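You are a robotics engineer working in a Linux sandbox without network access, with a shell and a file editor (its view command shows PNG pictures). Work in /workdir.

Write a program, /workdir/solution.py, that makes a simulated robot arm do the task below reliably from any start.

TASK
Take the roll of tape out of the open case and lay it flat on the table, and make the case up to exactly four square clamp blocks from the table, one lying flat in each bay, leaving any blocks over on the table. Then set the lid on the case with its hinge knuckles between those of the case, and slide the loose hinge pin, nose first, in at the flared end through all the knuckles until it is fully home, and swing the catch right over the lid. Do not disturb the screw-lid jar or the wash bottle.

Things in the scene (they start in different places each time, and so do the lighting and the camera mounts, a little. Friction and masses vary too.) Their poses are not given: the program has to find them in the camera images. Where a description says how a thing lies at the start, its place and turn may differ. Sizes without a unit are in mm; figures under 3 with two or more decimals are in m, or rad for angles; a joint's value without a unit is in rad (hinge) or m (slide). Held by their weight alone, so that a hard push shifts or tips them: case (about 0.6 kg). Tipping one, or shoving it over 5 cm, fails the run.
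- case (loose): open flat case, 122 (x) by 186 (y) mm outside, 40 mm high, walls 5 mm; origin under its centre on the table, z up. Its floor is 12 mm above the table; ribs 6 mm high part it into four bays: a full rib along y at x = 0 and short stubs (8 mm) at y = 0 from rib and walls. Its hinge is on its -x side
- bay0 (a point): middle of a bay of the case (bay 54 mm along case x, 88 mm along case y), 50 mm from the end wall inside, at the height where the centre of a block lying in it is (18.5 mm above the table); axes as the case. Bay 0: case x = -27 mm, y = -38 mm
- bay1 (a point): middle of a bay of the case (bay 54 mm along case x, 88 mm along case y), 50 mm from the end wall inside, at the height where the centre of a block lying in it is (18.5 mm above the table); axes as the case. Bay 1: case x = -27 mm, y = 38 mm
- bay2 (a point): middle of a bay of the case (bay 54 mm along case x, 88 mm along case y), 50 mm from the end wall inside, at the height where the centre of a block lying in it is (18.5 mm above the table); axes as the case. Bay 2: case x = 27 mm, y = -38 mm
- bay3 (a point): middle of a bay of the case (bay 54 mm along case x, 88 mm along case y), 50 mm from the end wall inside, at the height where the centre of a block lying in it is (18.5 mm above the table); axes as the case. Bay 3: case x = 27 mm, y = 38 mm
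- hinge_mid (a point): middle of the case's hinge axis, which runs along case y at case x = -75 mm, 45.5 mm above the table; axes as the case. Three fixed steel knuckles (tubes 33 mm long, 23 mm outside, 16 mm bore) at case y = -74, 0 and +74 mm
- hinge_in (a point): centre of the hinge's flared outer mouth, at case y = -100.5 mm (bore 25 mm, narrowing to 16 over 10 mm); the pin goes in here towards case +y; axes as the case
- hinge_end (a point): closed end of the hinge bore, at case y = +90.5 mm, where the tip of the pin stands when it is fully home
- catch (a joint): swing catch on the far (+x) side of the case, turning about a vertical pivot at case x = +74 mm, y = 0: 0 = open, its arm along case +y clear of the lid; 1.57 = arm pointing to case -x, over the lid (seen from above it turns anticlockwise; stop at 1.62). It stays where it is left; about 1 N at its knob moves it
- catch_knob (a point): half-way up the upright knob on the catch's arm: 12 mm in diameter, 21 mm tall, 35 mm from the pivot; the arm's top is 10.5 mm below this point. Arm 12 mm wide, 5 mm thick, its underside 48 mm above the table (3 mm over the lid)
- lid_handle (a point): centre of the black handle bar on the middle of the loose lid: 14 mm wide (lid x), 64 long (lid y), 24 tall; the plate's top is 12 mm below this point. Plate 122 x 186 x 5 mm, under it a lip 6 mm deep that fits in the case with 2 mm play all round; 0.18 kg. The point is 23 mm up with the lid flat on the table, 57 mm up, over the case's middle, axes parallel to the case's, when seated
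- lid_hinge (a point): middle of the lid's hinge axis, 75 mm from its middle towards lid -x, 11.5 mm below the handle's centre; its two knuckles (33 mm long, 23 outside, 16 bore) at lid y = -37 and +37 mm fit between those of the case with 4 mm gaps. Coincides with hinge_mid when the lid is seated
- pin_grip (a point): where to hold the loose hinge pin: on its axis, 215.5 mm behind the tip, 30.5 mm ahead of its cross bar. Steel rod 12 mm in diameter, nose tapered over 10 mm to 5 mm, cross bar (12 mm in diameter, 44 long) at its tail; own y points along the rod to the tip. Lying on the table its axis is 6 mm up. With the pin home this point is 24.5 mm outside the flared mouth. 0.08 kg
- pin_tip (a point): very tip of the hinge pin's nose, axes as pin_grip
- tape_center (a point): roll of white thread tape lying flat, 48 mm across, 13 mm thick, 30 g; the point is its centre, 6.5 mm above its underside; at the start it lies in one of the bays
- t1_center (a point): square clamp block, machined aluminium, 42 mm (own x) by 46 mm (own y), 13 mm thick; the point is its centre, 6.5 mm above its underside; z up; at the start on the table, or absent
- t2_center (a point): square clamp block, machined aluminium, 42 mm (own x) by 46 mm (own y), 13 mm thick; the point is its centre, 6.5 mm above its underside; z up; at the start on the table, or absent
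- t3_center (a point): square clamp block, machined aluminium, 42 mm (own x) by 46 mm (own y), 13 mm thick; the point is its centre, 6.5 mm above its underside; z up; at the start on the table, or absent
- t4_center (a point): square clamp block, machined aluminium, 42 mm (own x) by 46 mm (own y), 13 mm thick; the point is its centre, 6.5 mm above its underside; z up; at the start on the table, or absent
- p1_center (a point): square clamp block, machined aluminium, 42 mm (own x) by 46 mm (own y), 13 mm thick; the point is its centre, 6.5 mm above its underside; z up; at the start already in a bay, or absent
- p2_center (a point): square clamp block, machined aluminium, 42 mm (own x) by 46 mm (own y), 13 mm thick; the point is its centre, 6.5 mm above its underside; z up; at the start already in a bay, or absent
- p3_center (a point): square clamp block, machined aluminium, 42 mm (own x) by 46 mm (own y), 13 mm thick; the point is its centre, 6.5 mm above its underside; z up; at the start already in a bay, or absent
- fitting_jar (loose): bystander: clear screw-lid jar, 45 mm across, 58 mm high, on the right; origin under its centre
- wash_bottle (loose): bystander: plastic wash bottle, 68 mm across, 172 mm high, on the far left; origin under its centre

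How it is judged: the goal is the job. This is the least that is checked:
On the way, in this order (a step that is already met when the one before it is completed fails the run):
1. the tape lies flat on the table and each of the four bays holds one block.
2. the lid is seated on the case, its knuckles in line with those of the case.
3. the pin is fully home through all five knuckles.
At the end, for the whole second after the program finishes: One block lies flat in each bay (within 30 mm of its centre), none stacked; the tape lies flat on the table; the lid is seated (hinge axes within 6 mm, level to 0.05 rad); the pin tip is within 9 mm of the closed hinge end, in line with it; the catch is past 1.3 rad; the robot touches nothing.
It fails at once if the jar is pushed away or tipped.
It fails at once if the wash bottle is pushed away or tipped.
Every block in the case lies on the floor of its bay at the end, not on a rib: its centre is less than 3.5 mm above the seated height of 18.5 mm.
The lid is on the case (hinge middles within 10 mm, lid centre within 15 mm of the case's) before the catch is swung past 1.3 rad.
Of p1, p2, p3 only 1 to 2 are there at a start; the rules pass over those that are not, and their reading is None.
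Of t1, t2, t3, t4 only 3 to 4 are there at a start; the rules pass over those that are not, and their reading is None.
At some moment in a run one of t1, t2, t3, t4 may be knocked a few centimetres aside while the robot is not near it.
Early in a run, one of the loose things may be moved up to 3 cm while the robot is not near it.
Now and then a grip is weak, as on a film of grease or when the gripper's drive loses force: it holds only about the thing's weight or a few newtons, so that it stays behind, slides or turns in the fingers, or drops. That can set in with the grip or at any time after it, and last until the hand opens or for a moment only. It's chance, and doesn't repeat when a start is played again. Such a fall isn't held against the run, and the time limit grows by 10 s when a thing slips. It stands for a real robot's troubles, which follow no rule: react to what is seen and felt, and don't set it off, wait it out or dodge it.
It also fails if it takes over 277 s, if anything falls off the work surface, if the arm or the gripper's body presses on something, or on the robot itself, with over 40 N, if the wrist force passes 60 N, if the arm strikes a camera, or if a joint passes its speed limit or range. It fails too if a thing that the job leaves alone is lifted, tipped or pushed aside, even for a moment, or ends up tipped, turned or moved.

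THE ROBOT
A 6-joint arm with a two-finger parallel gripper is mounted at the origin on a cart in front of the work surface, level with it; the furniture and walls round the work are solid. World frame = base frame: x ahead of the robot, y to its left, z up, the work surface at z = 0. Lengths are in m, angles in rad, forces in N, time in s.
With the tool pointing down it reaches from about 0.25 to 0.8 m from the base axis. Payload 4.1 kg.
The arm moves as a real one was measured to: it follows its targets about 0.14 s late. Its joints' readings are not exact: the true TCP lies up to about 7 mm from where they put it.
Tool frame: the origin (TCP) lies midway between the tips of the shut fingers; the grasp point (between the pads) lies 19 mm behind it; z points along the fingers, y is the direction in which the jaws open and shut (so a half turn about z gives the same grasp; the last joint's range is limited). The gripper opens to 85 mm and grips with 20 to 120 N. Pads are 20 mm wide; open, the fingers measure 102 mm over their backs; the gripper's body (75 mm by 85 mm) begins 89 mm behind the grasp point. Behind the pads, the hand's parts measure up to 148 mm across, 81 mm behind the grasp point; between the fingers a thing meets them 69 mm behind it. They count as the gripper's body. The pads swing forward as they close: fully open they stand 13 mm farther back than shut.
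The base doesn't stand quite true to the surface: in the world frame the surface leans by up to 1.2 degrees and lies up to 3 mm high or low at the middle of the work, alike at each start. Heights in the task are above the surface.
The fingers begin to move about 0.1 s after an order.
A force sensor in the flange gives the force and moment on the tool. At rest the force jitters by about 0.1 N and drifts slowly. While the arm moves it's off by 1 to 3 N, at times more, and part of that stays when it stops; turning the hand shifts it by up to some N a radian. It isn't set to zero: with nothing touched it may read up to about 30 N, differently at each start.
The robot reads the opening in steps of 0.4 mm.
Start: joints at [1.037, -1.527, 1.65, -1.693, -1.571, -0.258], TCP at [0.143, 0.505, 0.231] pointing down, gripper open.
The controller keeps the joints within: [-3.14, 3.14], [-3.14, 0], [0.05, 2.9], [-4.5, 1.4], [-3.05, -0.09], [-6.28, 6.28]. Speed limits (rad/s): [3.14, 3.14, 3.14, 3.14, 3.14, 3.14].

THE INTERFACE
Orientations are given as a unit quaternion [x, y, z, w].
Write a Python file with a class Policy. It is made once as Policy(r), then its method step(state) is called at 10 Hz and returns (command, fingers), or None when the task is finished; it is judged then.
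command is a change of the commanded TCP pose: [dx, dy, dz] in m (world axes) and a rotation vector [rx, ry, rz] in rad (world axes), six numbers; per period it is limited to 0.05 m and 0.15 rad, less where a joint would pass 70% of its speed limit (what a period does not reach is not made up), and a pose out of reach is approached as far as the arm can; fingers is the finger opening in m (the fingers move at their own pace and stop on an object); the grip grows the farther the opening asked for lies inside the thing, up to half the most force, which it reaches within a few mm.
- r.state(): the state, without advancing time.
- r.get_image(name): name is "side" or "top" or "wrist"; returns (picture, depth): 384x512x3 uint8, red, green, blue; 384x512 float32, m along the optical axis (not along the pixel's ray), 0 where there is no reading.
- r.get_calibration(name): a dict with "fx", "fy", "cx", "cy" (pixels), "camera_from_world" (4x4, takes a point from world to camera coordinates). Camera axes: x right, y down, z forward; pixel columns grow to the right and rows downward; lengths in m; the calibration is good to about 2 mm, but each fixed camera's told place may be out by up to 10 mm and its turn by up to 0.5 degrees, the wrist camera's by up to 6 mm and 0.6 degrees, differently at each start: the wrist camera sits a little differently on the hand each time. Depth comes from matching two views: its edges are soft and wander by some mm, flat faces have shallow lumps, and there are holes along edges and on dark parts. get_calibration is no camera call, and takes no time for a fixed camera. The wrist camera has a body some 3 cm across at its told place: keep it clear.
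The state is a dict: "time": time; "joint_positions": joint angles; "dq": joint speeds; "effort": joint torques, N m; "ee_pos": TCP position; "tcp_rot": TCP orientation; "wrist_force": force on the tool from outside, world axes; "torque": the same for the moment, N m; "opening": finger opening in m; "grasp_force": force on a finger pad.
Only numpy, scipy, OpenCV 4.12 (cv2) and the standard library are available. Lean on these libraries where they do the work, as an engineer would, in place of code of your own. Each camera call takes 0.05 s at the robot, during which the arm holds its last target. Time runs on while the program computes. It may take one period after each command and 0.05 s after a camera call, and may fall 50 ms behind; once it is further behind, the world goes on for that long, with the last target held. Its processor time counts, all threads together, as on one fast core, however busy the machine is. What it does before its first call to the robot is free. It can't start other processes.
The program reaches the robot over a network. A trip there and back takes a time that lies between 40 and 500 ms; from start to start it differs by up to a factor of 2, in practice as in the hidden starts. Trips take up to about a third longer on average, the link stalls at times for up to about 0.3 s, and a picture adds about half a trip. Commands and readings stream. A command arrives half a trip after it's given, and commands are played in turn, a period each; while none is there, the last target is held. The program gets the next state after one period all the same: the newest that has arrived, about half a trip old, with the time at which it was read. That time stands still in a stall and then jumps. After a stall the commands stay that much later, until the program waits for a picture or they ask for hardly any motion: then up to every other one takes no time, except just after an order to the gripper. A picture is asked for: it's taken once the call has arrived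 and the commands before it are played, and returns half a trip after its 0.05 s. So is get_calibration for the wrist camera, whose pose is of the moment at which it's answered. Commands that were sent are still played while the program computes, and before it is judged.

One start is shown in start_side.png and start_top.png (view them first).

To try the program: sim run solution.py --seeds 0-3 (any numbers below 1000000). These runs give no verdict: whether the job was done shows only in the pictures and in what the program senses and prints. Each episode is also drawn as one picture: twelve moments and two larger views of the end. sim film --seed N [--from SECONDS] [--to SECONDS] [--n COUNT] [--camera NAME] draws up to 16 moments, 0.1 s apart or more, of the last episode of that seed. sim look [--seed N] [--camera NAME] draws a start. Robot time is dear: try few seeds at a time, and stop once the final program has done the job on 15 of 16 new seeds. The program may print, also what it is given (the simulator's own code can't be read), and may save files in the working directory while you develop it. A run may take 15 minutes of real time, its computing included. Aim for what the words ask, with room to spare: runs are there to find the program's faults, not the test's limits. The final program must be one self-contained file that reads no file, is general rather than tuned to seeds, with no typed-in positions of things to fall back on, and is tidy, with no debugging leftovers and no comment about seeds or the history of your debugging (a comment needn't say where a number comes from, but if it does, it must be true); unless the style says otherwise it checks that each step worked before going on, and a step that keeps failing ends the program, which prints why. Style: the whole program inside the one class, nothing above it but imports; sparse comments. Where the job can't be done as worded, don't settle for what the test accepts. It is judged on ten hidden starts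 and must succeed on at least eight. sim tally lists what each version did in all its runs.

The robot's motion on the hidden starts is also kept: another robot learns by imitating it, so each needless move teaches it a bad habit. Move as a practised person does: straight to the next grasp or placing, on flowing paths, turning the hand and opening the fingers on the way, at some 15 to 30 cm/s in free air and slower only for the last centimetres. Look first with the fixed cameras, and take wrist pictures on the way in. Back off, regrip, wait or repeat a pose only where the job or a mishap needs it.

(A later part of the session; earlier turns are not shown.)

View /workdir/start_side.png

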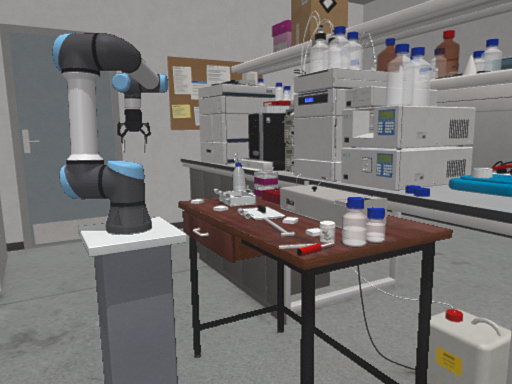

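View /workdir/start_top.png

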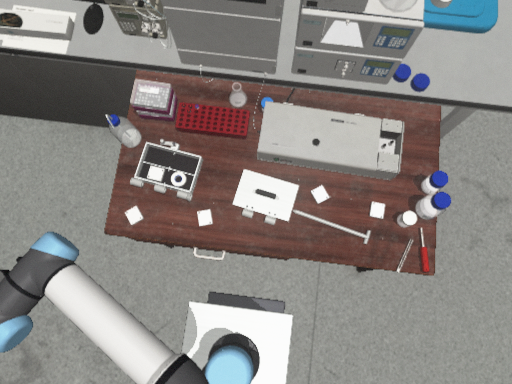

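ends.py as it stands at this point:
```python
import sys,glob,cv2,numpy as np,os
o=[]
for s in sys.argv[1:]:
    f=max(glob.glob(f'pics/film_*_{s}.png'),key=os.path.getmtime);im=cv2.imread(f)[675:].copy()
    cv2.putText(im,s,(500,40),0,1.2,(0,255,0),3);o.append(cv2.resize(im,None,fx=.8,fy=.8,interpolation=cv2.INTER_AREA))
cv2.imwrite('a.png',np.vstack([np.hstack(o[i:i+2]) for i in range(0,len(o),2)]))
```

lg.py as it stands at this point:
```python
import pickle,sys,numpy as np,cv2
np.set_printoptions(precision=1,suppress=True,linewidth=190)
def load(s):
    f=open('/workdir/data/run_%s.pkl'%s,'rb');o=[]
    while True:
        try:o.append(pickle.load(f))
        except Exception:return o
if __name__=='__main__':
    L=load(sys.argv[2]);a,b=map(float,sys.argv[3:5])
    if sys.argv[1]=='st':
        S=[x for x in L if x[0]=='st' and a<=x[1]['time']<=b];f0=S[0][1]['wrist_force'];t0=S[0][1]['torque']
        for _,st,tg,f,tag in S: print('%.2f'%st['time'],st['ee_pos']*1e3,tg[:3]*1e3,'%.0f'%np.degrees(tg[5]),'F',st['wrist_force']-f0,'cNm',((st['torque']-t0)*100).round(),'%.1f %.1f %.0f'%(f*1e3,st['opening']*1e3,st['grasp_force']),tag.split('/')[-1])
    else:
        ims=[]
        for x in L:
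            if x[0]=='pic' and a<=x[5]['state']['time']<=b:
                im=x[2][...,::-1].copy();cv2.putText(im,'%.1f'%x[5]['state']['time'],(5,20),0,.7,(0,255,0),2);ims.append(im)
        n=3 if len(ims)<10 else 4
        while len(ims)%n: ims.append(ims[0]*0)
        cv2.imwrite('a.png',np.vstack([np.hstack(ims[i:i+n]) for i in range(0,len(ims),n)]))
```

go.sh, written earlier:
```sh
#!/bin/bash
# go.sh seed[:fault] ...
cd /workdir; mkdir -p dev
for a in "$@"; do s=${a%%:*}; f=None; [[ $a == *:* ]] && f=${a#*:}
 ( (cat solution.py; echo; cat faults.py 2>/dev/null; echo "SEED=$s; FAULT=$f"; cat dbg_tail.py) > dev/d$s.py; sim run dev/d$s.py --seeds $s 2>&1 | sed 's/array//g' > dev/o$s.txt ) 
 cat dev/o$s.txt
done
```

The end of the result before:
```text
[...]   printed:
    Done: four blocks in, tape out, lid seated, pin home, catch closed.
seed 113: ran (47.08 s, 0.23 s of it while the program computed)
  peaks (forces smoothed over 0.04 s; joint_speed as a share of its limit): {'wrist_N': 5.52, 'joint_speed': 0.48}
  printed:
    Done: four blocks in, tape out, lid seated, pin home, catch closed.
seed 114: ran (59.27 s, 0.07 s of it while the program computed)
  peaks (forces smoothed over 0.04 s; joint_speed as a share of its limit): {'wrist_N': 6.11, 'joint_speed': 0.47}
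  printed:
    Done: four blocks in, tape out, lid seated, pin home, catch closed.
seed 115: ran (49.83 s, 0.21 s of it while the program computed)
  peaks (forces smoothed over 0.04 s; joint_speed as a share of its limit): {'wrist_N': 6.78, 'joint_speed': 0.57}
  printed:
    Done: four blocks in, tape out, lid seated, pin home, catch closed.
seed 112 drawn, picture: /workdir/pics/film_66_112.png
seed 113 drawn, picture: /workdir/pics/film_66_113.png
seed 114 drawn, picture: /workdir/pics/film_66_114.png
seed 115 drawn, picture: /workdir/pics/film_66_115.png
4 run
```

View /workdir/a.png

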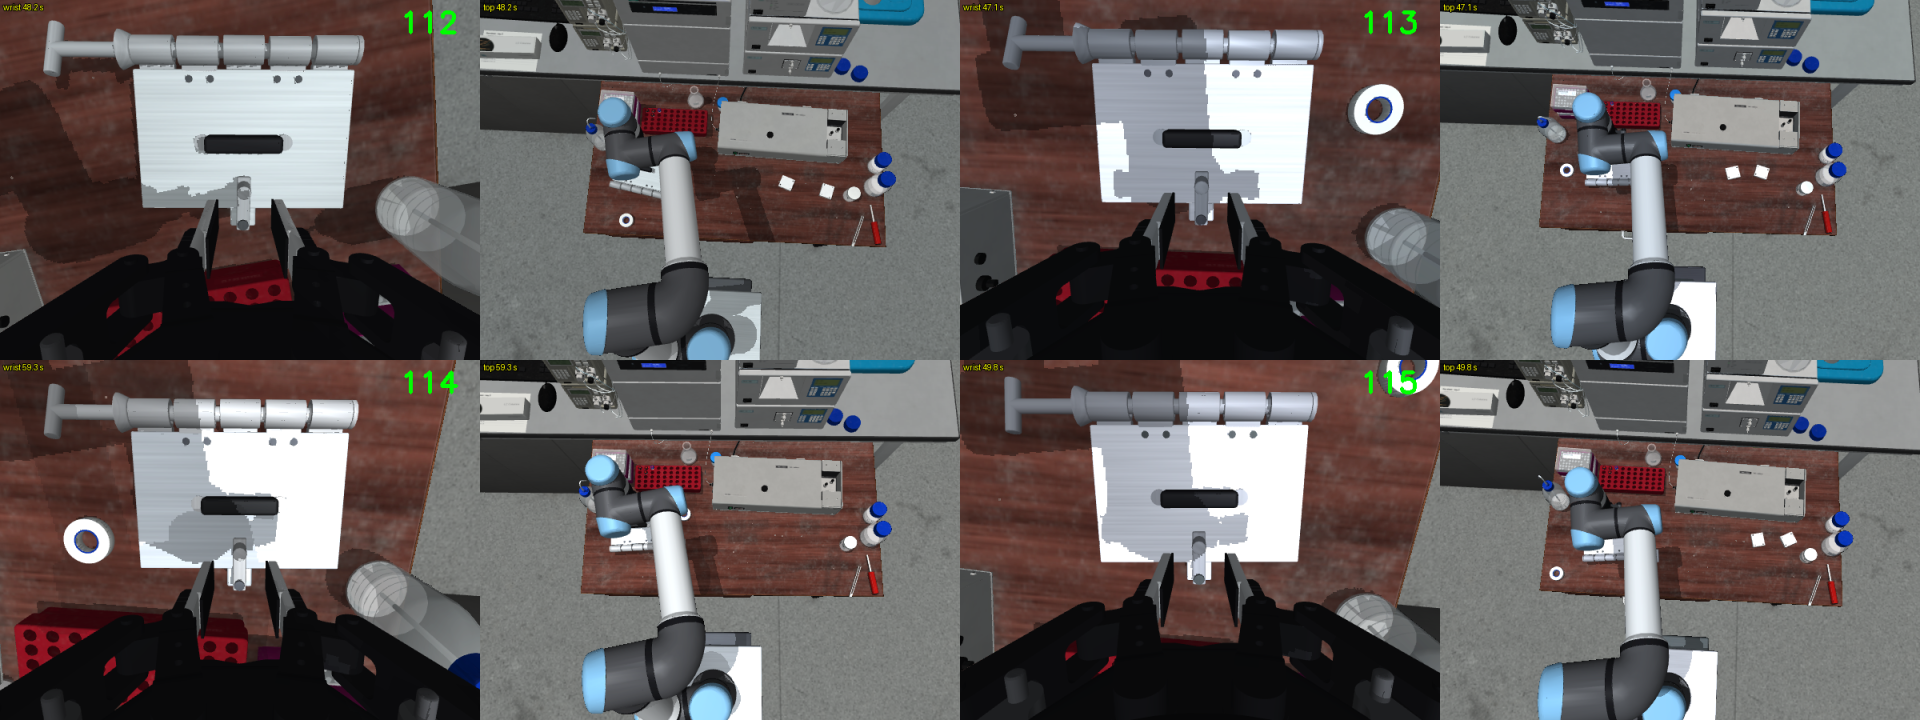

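```bash
cd /workdir && sim run solution.py --seeds 116-119; python3 ends.py 116 117 118 119; sim tally | tail -40
```

View /workdir/a.png

```text
seed 116: ran (56.68 s, 0.25 s of it while the program computed)
  peaks (forces smoothed over 0.04 s; joint_speed as a share of its limit): {'wrist_N': 6.89, 'joint_speed': 0.51}
  printed:
    38.2 s, insert_pin: the pin has turned in the fingers
    Done: four blocks in, tape out, lid seated, pin home, catch closed.
seed 117: ran (46.49 s, 0.24 s of it while the program computed)
  peaks (forces smoothed over 0.04 s; joint_speed as a share of its limit): {'wrist_N': 4.95, 'joint_speed': 0.4}
  printed:
    Done: four blocks in, tape out, lid seated, pin home, catch closed.
seed 118: ran (49.02 s, 0.26 s of it while the program computed)
  peaks (forces smoothed over 0.04 s; joint_speed as a share of its limit): {'wrist_N': 7.02, 'joint_speed': 0.43}
  printed:
    Done: four blocks in, tape out, lid seated, pin home, catch closed.
seed 119: ran (46.55 s, 0.26 s of it while the program computed)
  peaks (forces smoothed over 0.04 s; joint_speed as a share of its limit): {'wrist_N': 6.23, 'joint_speed': 0.49}
  printed:
    Done: four blocks in, tape out, lid seated, pin home, catch closed.
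seed 116 drawn, picture: /workdir/pics/film_70_116.png
seed 117 drawn, picture: /workdir/pics/film_70_117.png
seed 118 drawn, picture: /workdir/pics/film_70_118.png
seed 119 drawn, picture: /workdir/pics/film_70_119.png
4 run
versions 1-21: 39 runs
version 22, dev/d14.py: 1 runs, on seeds 14; peak wrist force 5 N, highest fall 0 mm, largest shift of a thing to be left alone 0 mm
version 23, dev/d12.py: 1 runs, on seeds 12; peak wrist force 8 N, highest fall 0 mm, largest shift of a thing to be left alone 0 mm
version 24, dev/d15.py: 1 runs, on seeds 15; peak wrist force 16 N, highest fall 0 mm, largest shift of a thing to be left alone 0 mm
version 25, dev/d16.py: 1 runs, on seeds 16; peak wrist force 8 N, highest fall 0 mm, largest shift of a thing to be left alone 0 mm
version 26, dev/d17.py: 1 runs, on seeds 17; peak wrist force 8 N, highest fall 0 mm, largest shift of a thing to be left alone 0 mm
version 27, dev/d18.py: 1 runs, on seeds 18; peak wrist force 8 N, highest fall 0 mm, largest shift of a thing to be left alone 0 mm
version 28, dev/d19.py: 1 runs, on seeds 19; peak wrist force 66 N, highest fall 32 mm, largest shift of a thing to be left alone 0 mm
version 29, dev/d19.py: 1 runs, on seeds 19; peak wrist force 7 N, highest fall 32 mm, largest shift of a thing to be left alone 0 mm
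version 30, solution.py: 4 runs, on seeds 100-103; peak wrist force 10 N, highest fall 1 mm, largest shift of a thing to be left alone 0 mm
version 31, dev/d101.py: 1 runs, on seeds 101; peak wrist force 6 N, highest fall 3 mm, largest shift of a thing to be left alone 0 mm
version 32, dev/d19.py: 1 runs, on seeds 19; peak wrist force 8 N, highest fall 26 mm, largest shift of a thing to be left alone 0 mm
version 33, solution.py as it stands: 17 runs, on seeds 101,104-119; peak wrist force 10 N, highest fall 2 mm, largest shift of a thing to be left alone 0 mm
```

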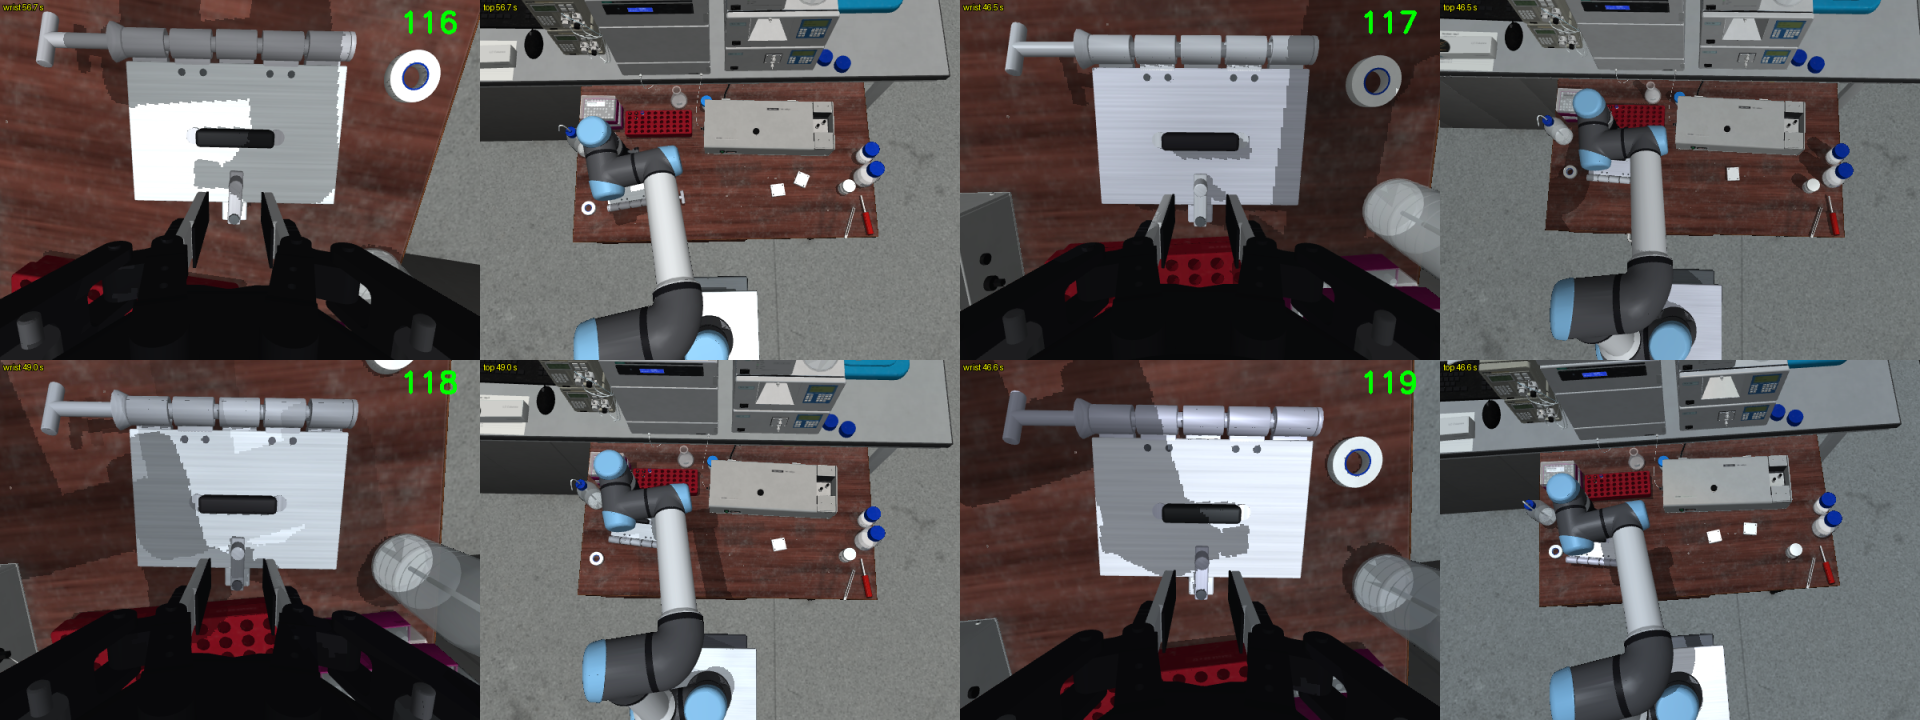

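```bash
cd /workdir && cat > bays.py <<'E'
import subprocess,cv2,numpy as np
T={104:48,105:56.8,106:58,107:48.7,108:58.7,109:52,110:58.1,111:50.1,112:48.2,113:47.1,114:59.3,115:49.8,116:50.3,117:46.5,118:49,119:46.5}
def film(s,a,b,n,c): return cv2.imread(subprocess.run(f'sim film --seed {s} --from {a:.1f} --to {b:.1f} --n {n} --camera {c}',shell=True,capture_output=True,text=True).stdout.split()[-1])
o=[]
for s,t in T.items():
    im=cv2.resize(film(s,t-23.5,t-22.8,2,'top')[150:300,110:290],None,fx=2.5,fy=2.5,interpolation=cv2.INTER_CUBIC);cv2.putText(im,str(s),(5,30),0,1,(0,255,0),2);o.append(im)
cv2.imwrite('a.png',np.vstack([np.hstack(o[i:i+4]) for i in range(0,16,4)]))
cv2.imwrite('b.png',np.vstack([film(104,36.1,42.3,2,'wrist'),film(116,38.1,44.5,2,'wrist')]))
E
python3 bays.py; diff solution.py v_final2.py && echo unchanged; grep -n -i -E "seed|debug|open\(|pickle|TODO" solution.py; grep -n "print(" solution.py; grep -c "" solution.py
```

View /workdir/a.png

View /workdir/b.png

```text
unchanged
84:            print(f"Stopped, job not done: {why}")
95:        print("Done: four blocks in, tape out, lid seated, pin home, catch closed.")
106:                print(f"{self.state['time']:.1f} s, {action.__name__}: {why}")
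1298
```

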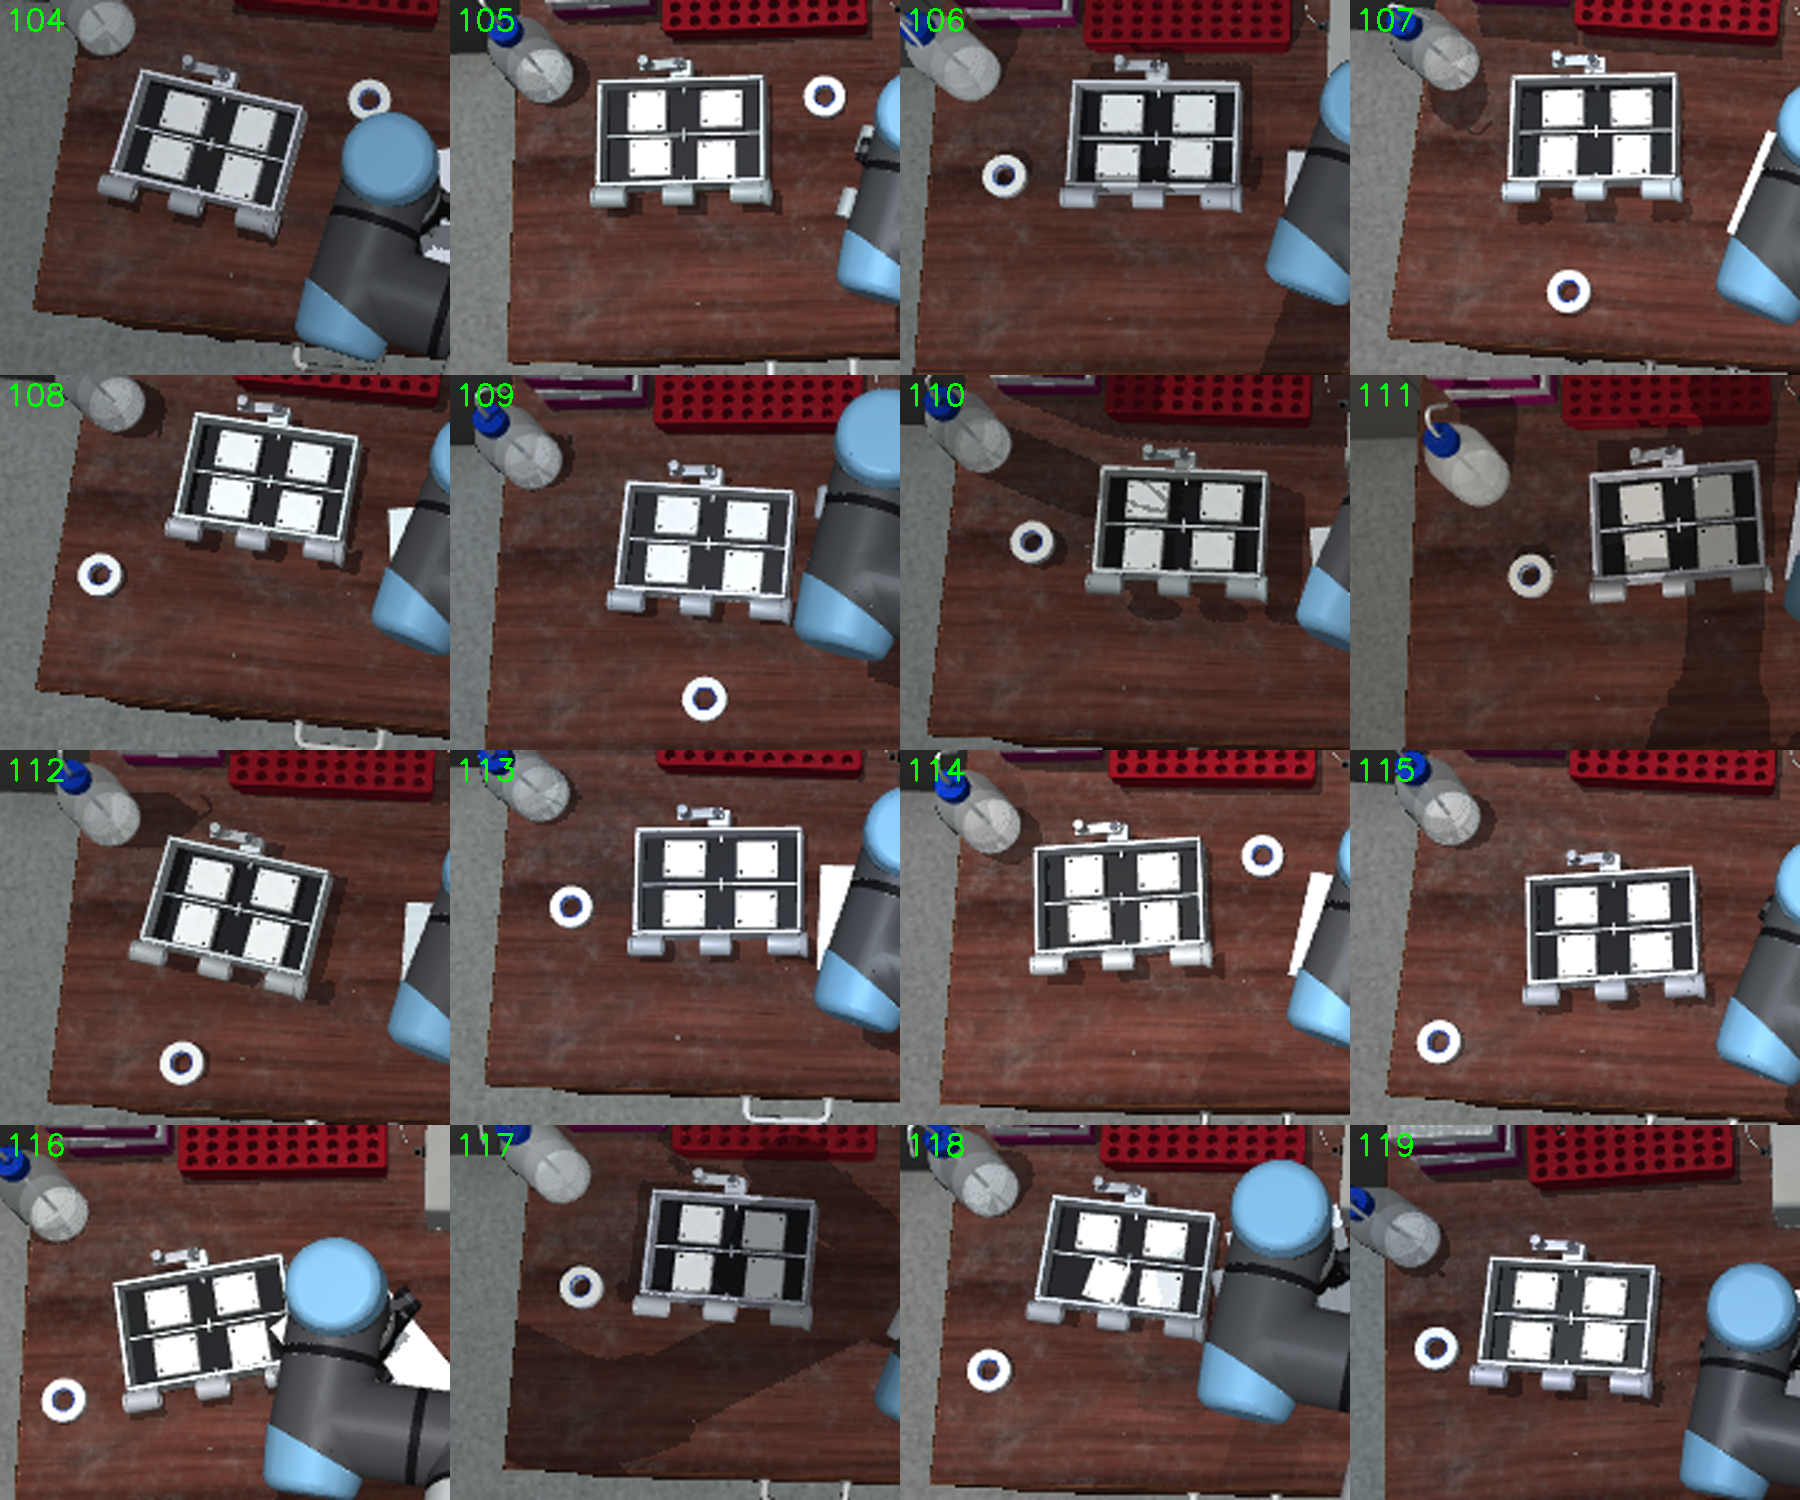

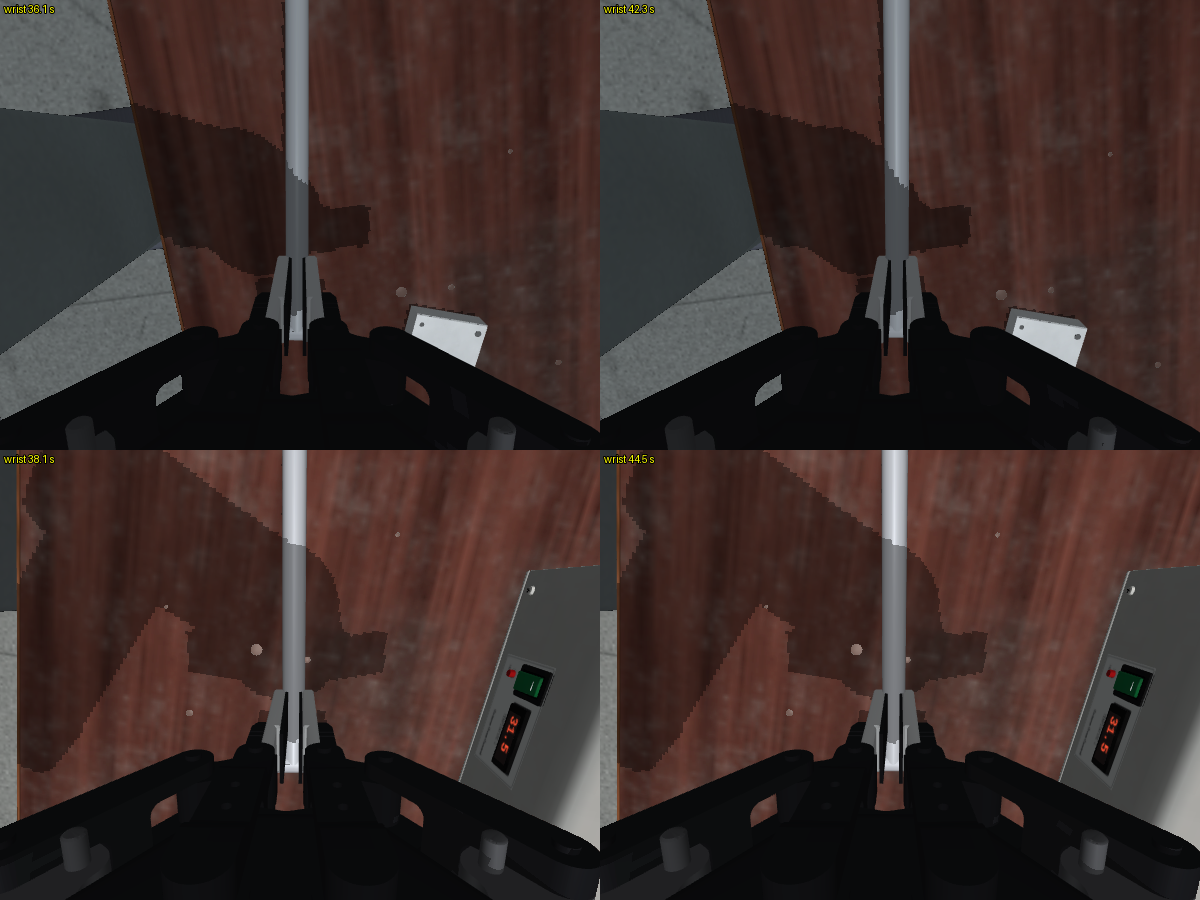

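```bash
cd /workdir && cp $(sim film --seed 118 --from 3 --to 23 --n 16 --camera wrist | awk '{print $NF}') a.png
```

View /workdir/a.png

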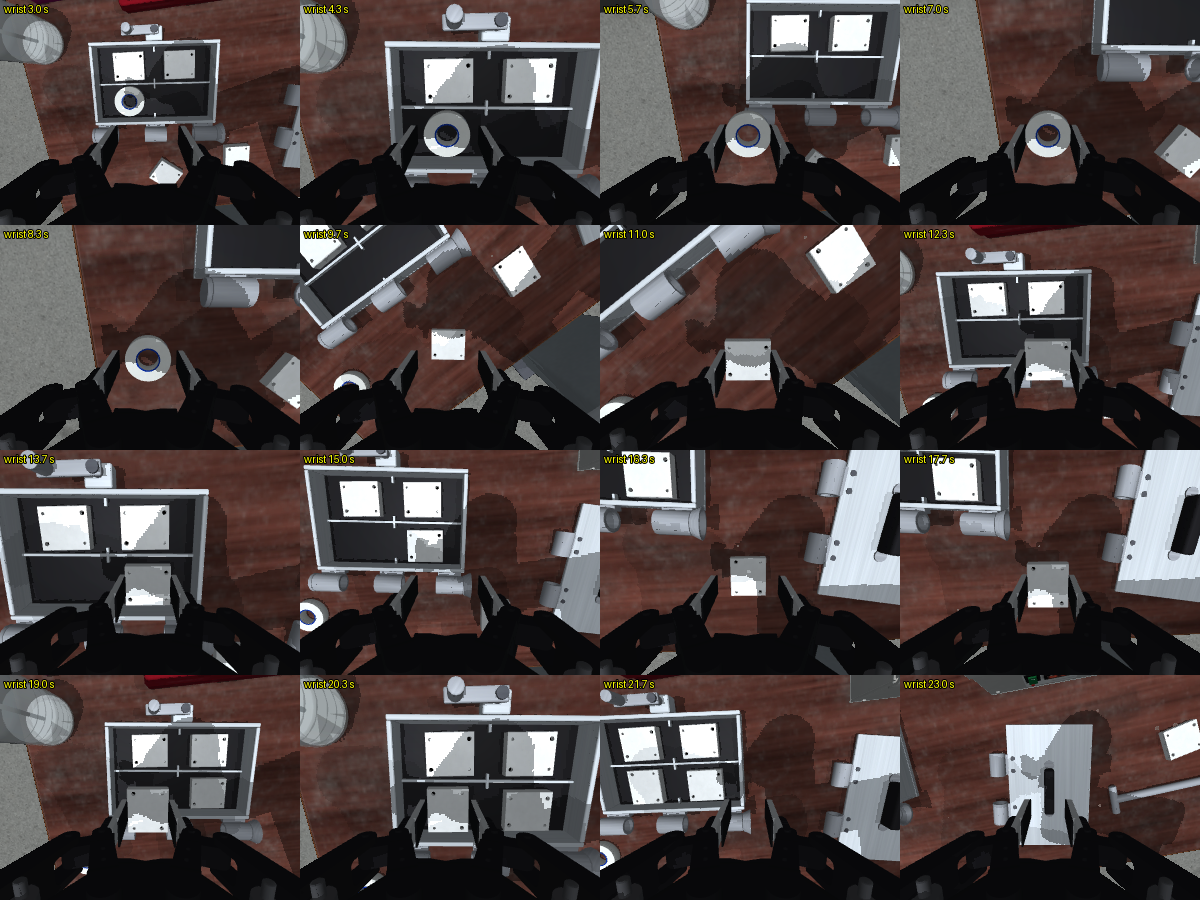

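```bash
cd /workdir && cp $(sim film --seed 118 --from 20.5 --to 22.0 --n 16 --camera wrist | awk '{print $NF}') a.png; cat > t5.py <<'E'
import subprocess,cv2,numpy as np
def film(s,a,b,n,c): return cv2.imread(subprocess.run(f'sim film --seed {s} --from {a:.1f} --to {b:.1f} --n {n} --camera {c}',shell=True,capture_output=True,text=True).stdout.split()[-1])
o=[]
for a,b in((22.3,22.8),(23.4,24.2),(25,25.6)):
    im=film(118,a,b,2,'top')
    for x,t in((0,a),(600,b)):
        c=cv2.resize(im[165:265,x+130:x+250],None,fx=5,fy=5,interpolation=cv2.INTER_CUBIC);cv2.putText(c,str(t),(5,30),0,1,(0,255,0),2);o.append(c)
cv2.imwrite('b.png',np.vstack([np.hstack(o[:3]),np.hstack(o[3:])]))
E
python3 t5.py
```

View /workdir/a.png

View /workdir/b.png

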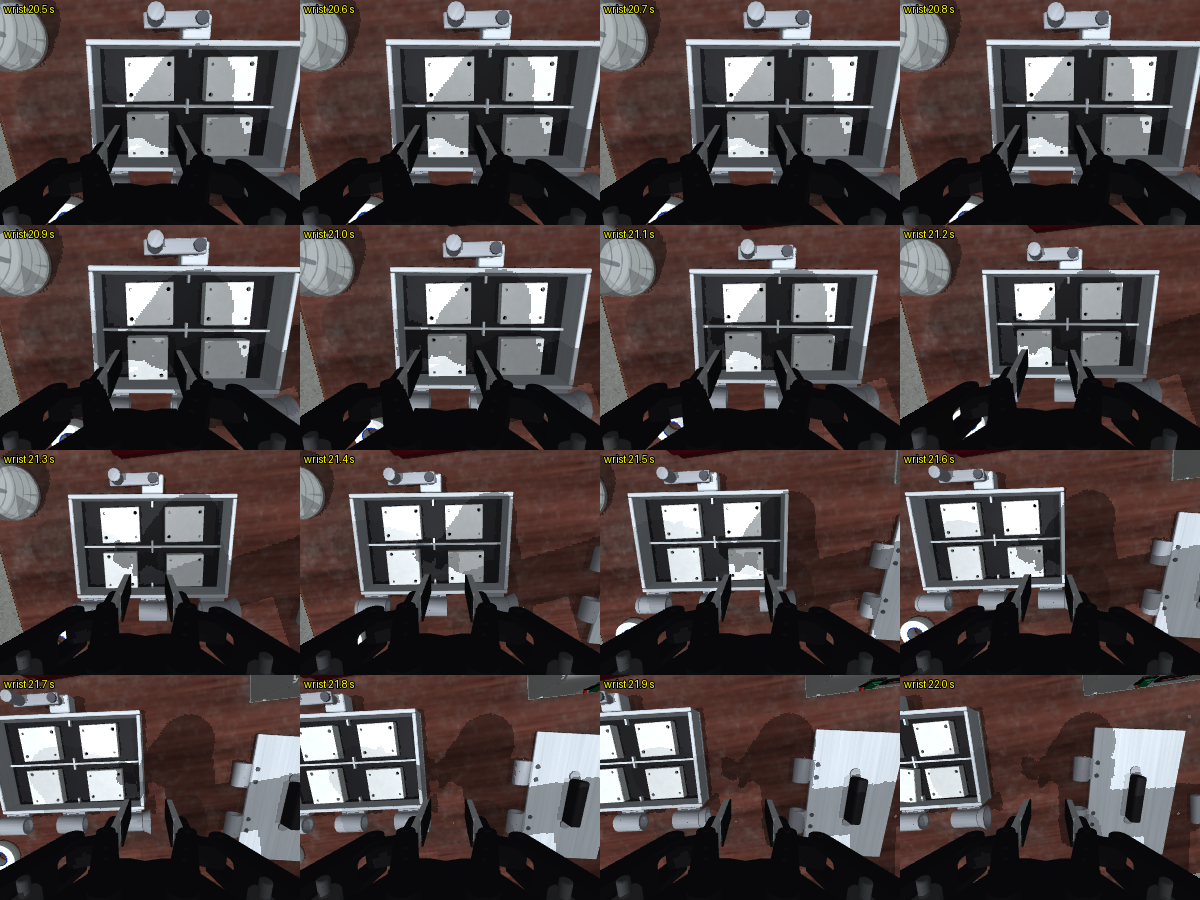

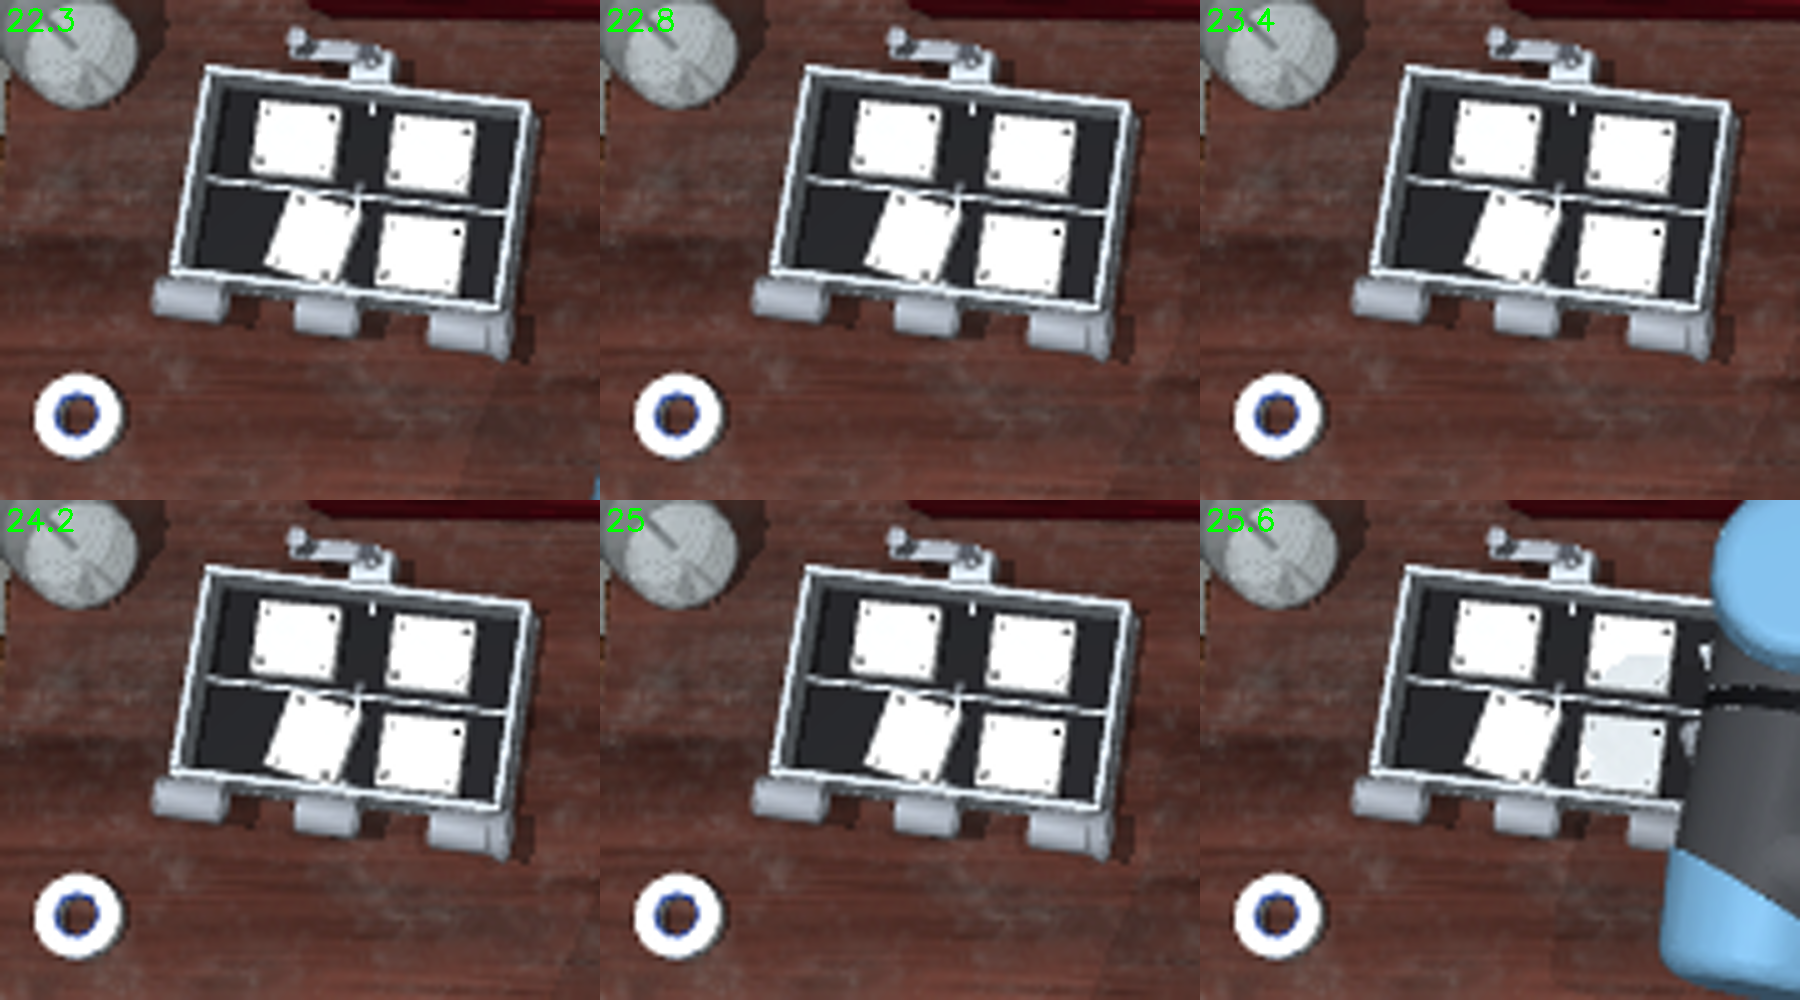

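```bash
cd /workdir && sed -i 's/for a,b in((22.3,22.8),(23.4,24.2),(25,25.6))/for a,b in((21.8,21.9),(22.0,22.1),(22.2,22.3))/' t5.py && python3 t5.py
cat >> faults.py <<'E'
def recheck():
    def f(s,st,c):
        if not hasattr(s,'_r'):
            s._r=1;o=s.take
            def t(grip,opening,widths,**k):
                if widths==[0.014]:
                    yield from s.inspect_case()
                    for p in s.pieces: s.say(p.kind,s.f(inv(s.case)@p.pose),p.level,s.bay_of(p))
                    yield None
                yield from o(grip,opening,widths,**k)
            s.take=t
        return c
    return f
E
./go.sh "118:recheck()" | tail -16; python3 lg.py pic 118 20 40
```

View /workdir/b.png

```text
    15.8 pieces b[-135.4 -144.    12.7   -0.5   -0.2   92.2] 2
    17.2 took [0.042, 0.046] 40.6 16 N
    19.0 held [('block', ([-0. ,  0.6, 11.6, -0.2,  0.1, 90.5]))]
    19.0 case [576.9 248.7  10.8   0.3  -1.3  -5.2] 0.75 catch 0.05
    20.6 pieces b[27.2 39.1 25.  -0.1 -0.4  1.9] b[-28.8  40.9  25.1   0.1  -0.2  91.4] 4
    22.9 lid/case [ -73.  -300.9    9.6   -0.3    0.2  -95.6] hand/lid [-0.8  0.7 82.4 -0.4  0.5 89.3] 0.95
    25.0 case [576.6 247.9  10.5   0.3  -1.3  -5.1] 0.79 catch 0.05
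    25.0 pieces b[-27.7  20.   25.   -0.1   0.1  78.4] b[ -29.3  -41.    25.1   -0.2   -0.1 -179.8] 4
    25.0 tape [-150.1  139.9   14.5    0.2   -0.2    5.7] True None
    25.0 block [ -24.1 -493.6   10.4    0.2    0.7   14.1] True None
    25.0 block [27.5 38.7 25.  -0.1  0.2  1.3] True 3
    25.0 block [ 27.8 -38.5  25.1   0.1   0.2   1.5] True 2
    25.0 block [-27.7  20.   25.   -0.1   0.1  78.4] True 1
    25.0 block [ -29.3  -41.    25.1   -0.2   -0.1 -179.8] True 0
seed 118 drawn, picture: /workdir/pics/film_71_118.png
1 run
```

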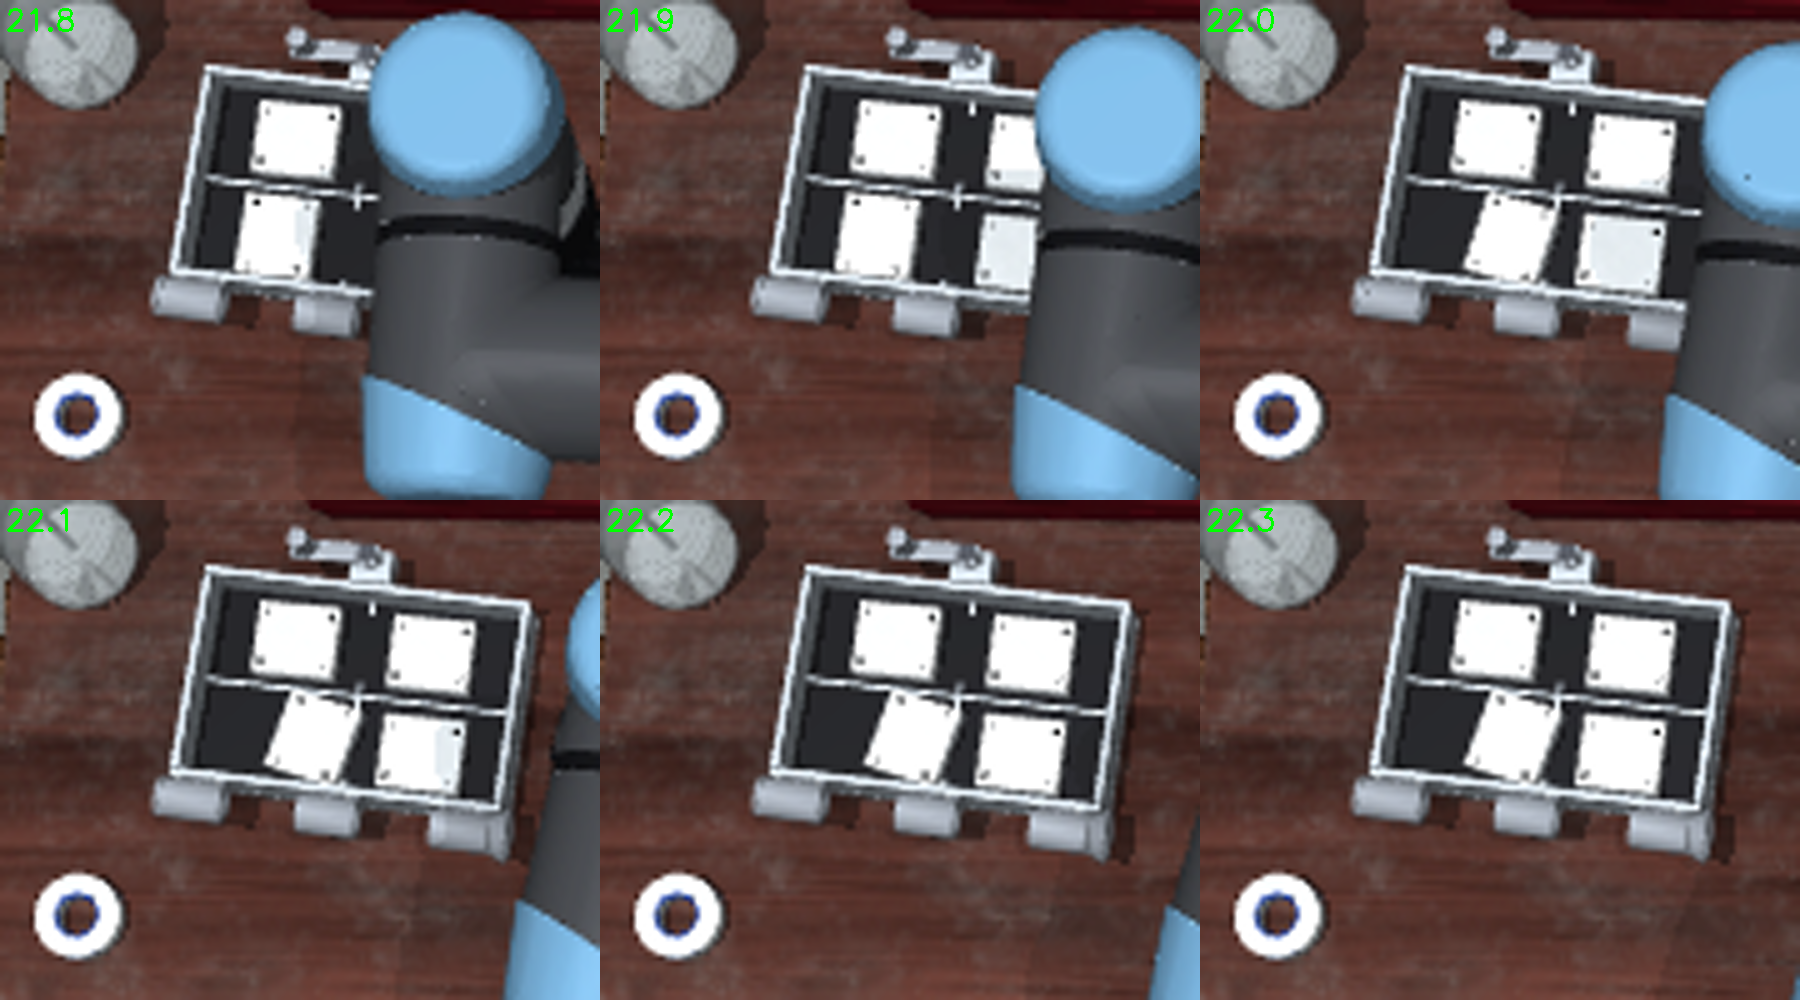

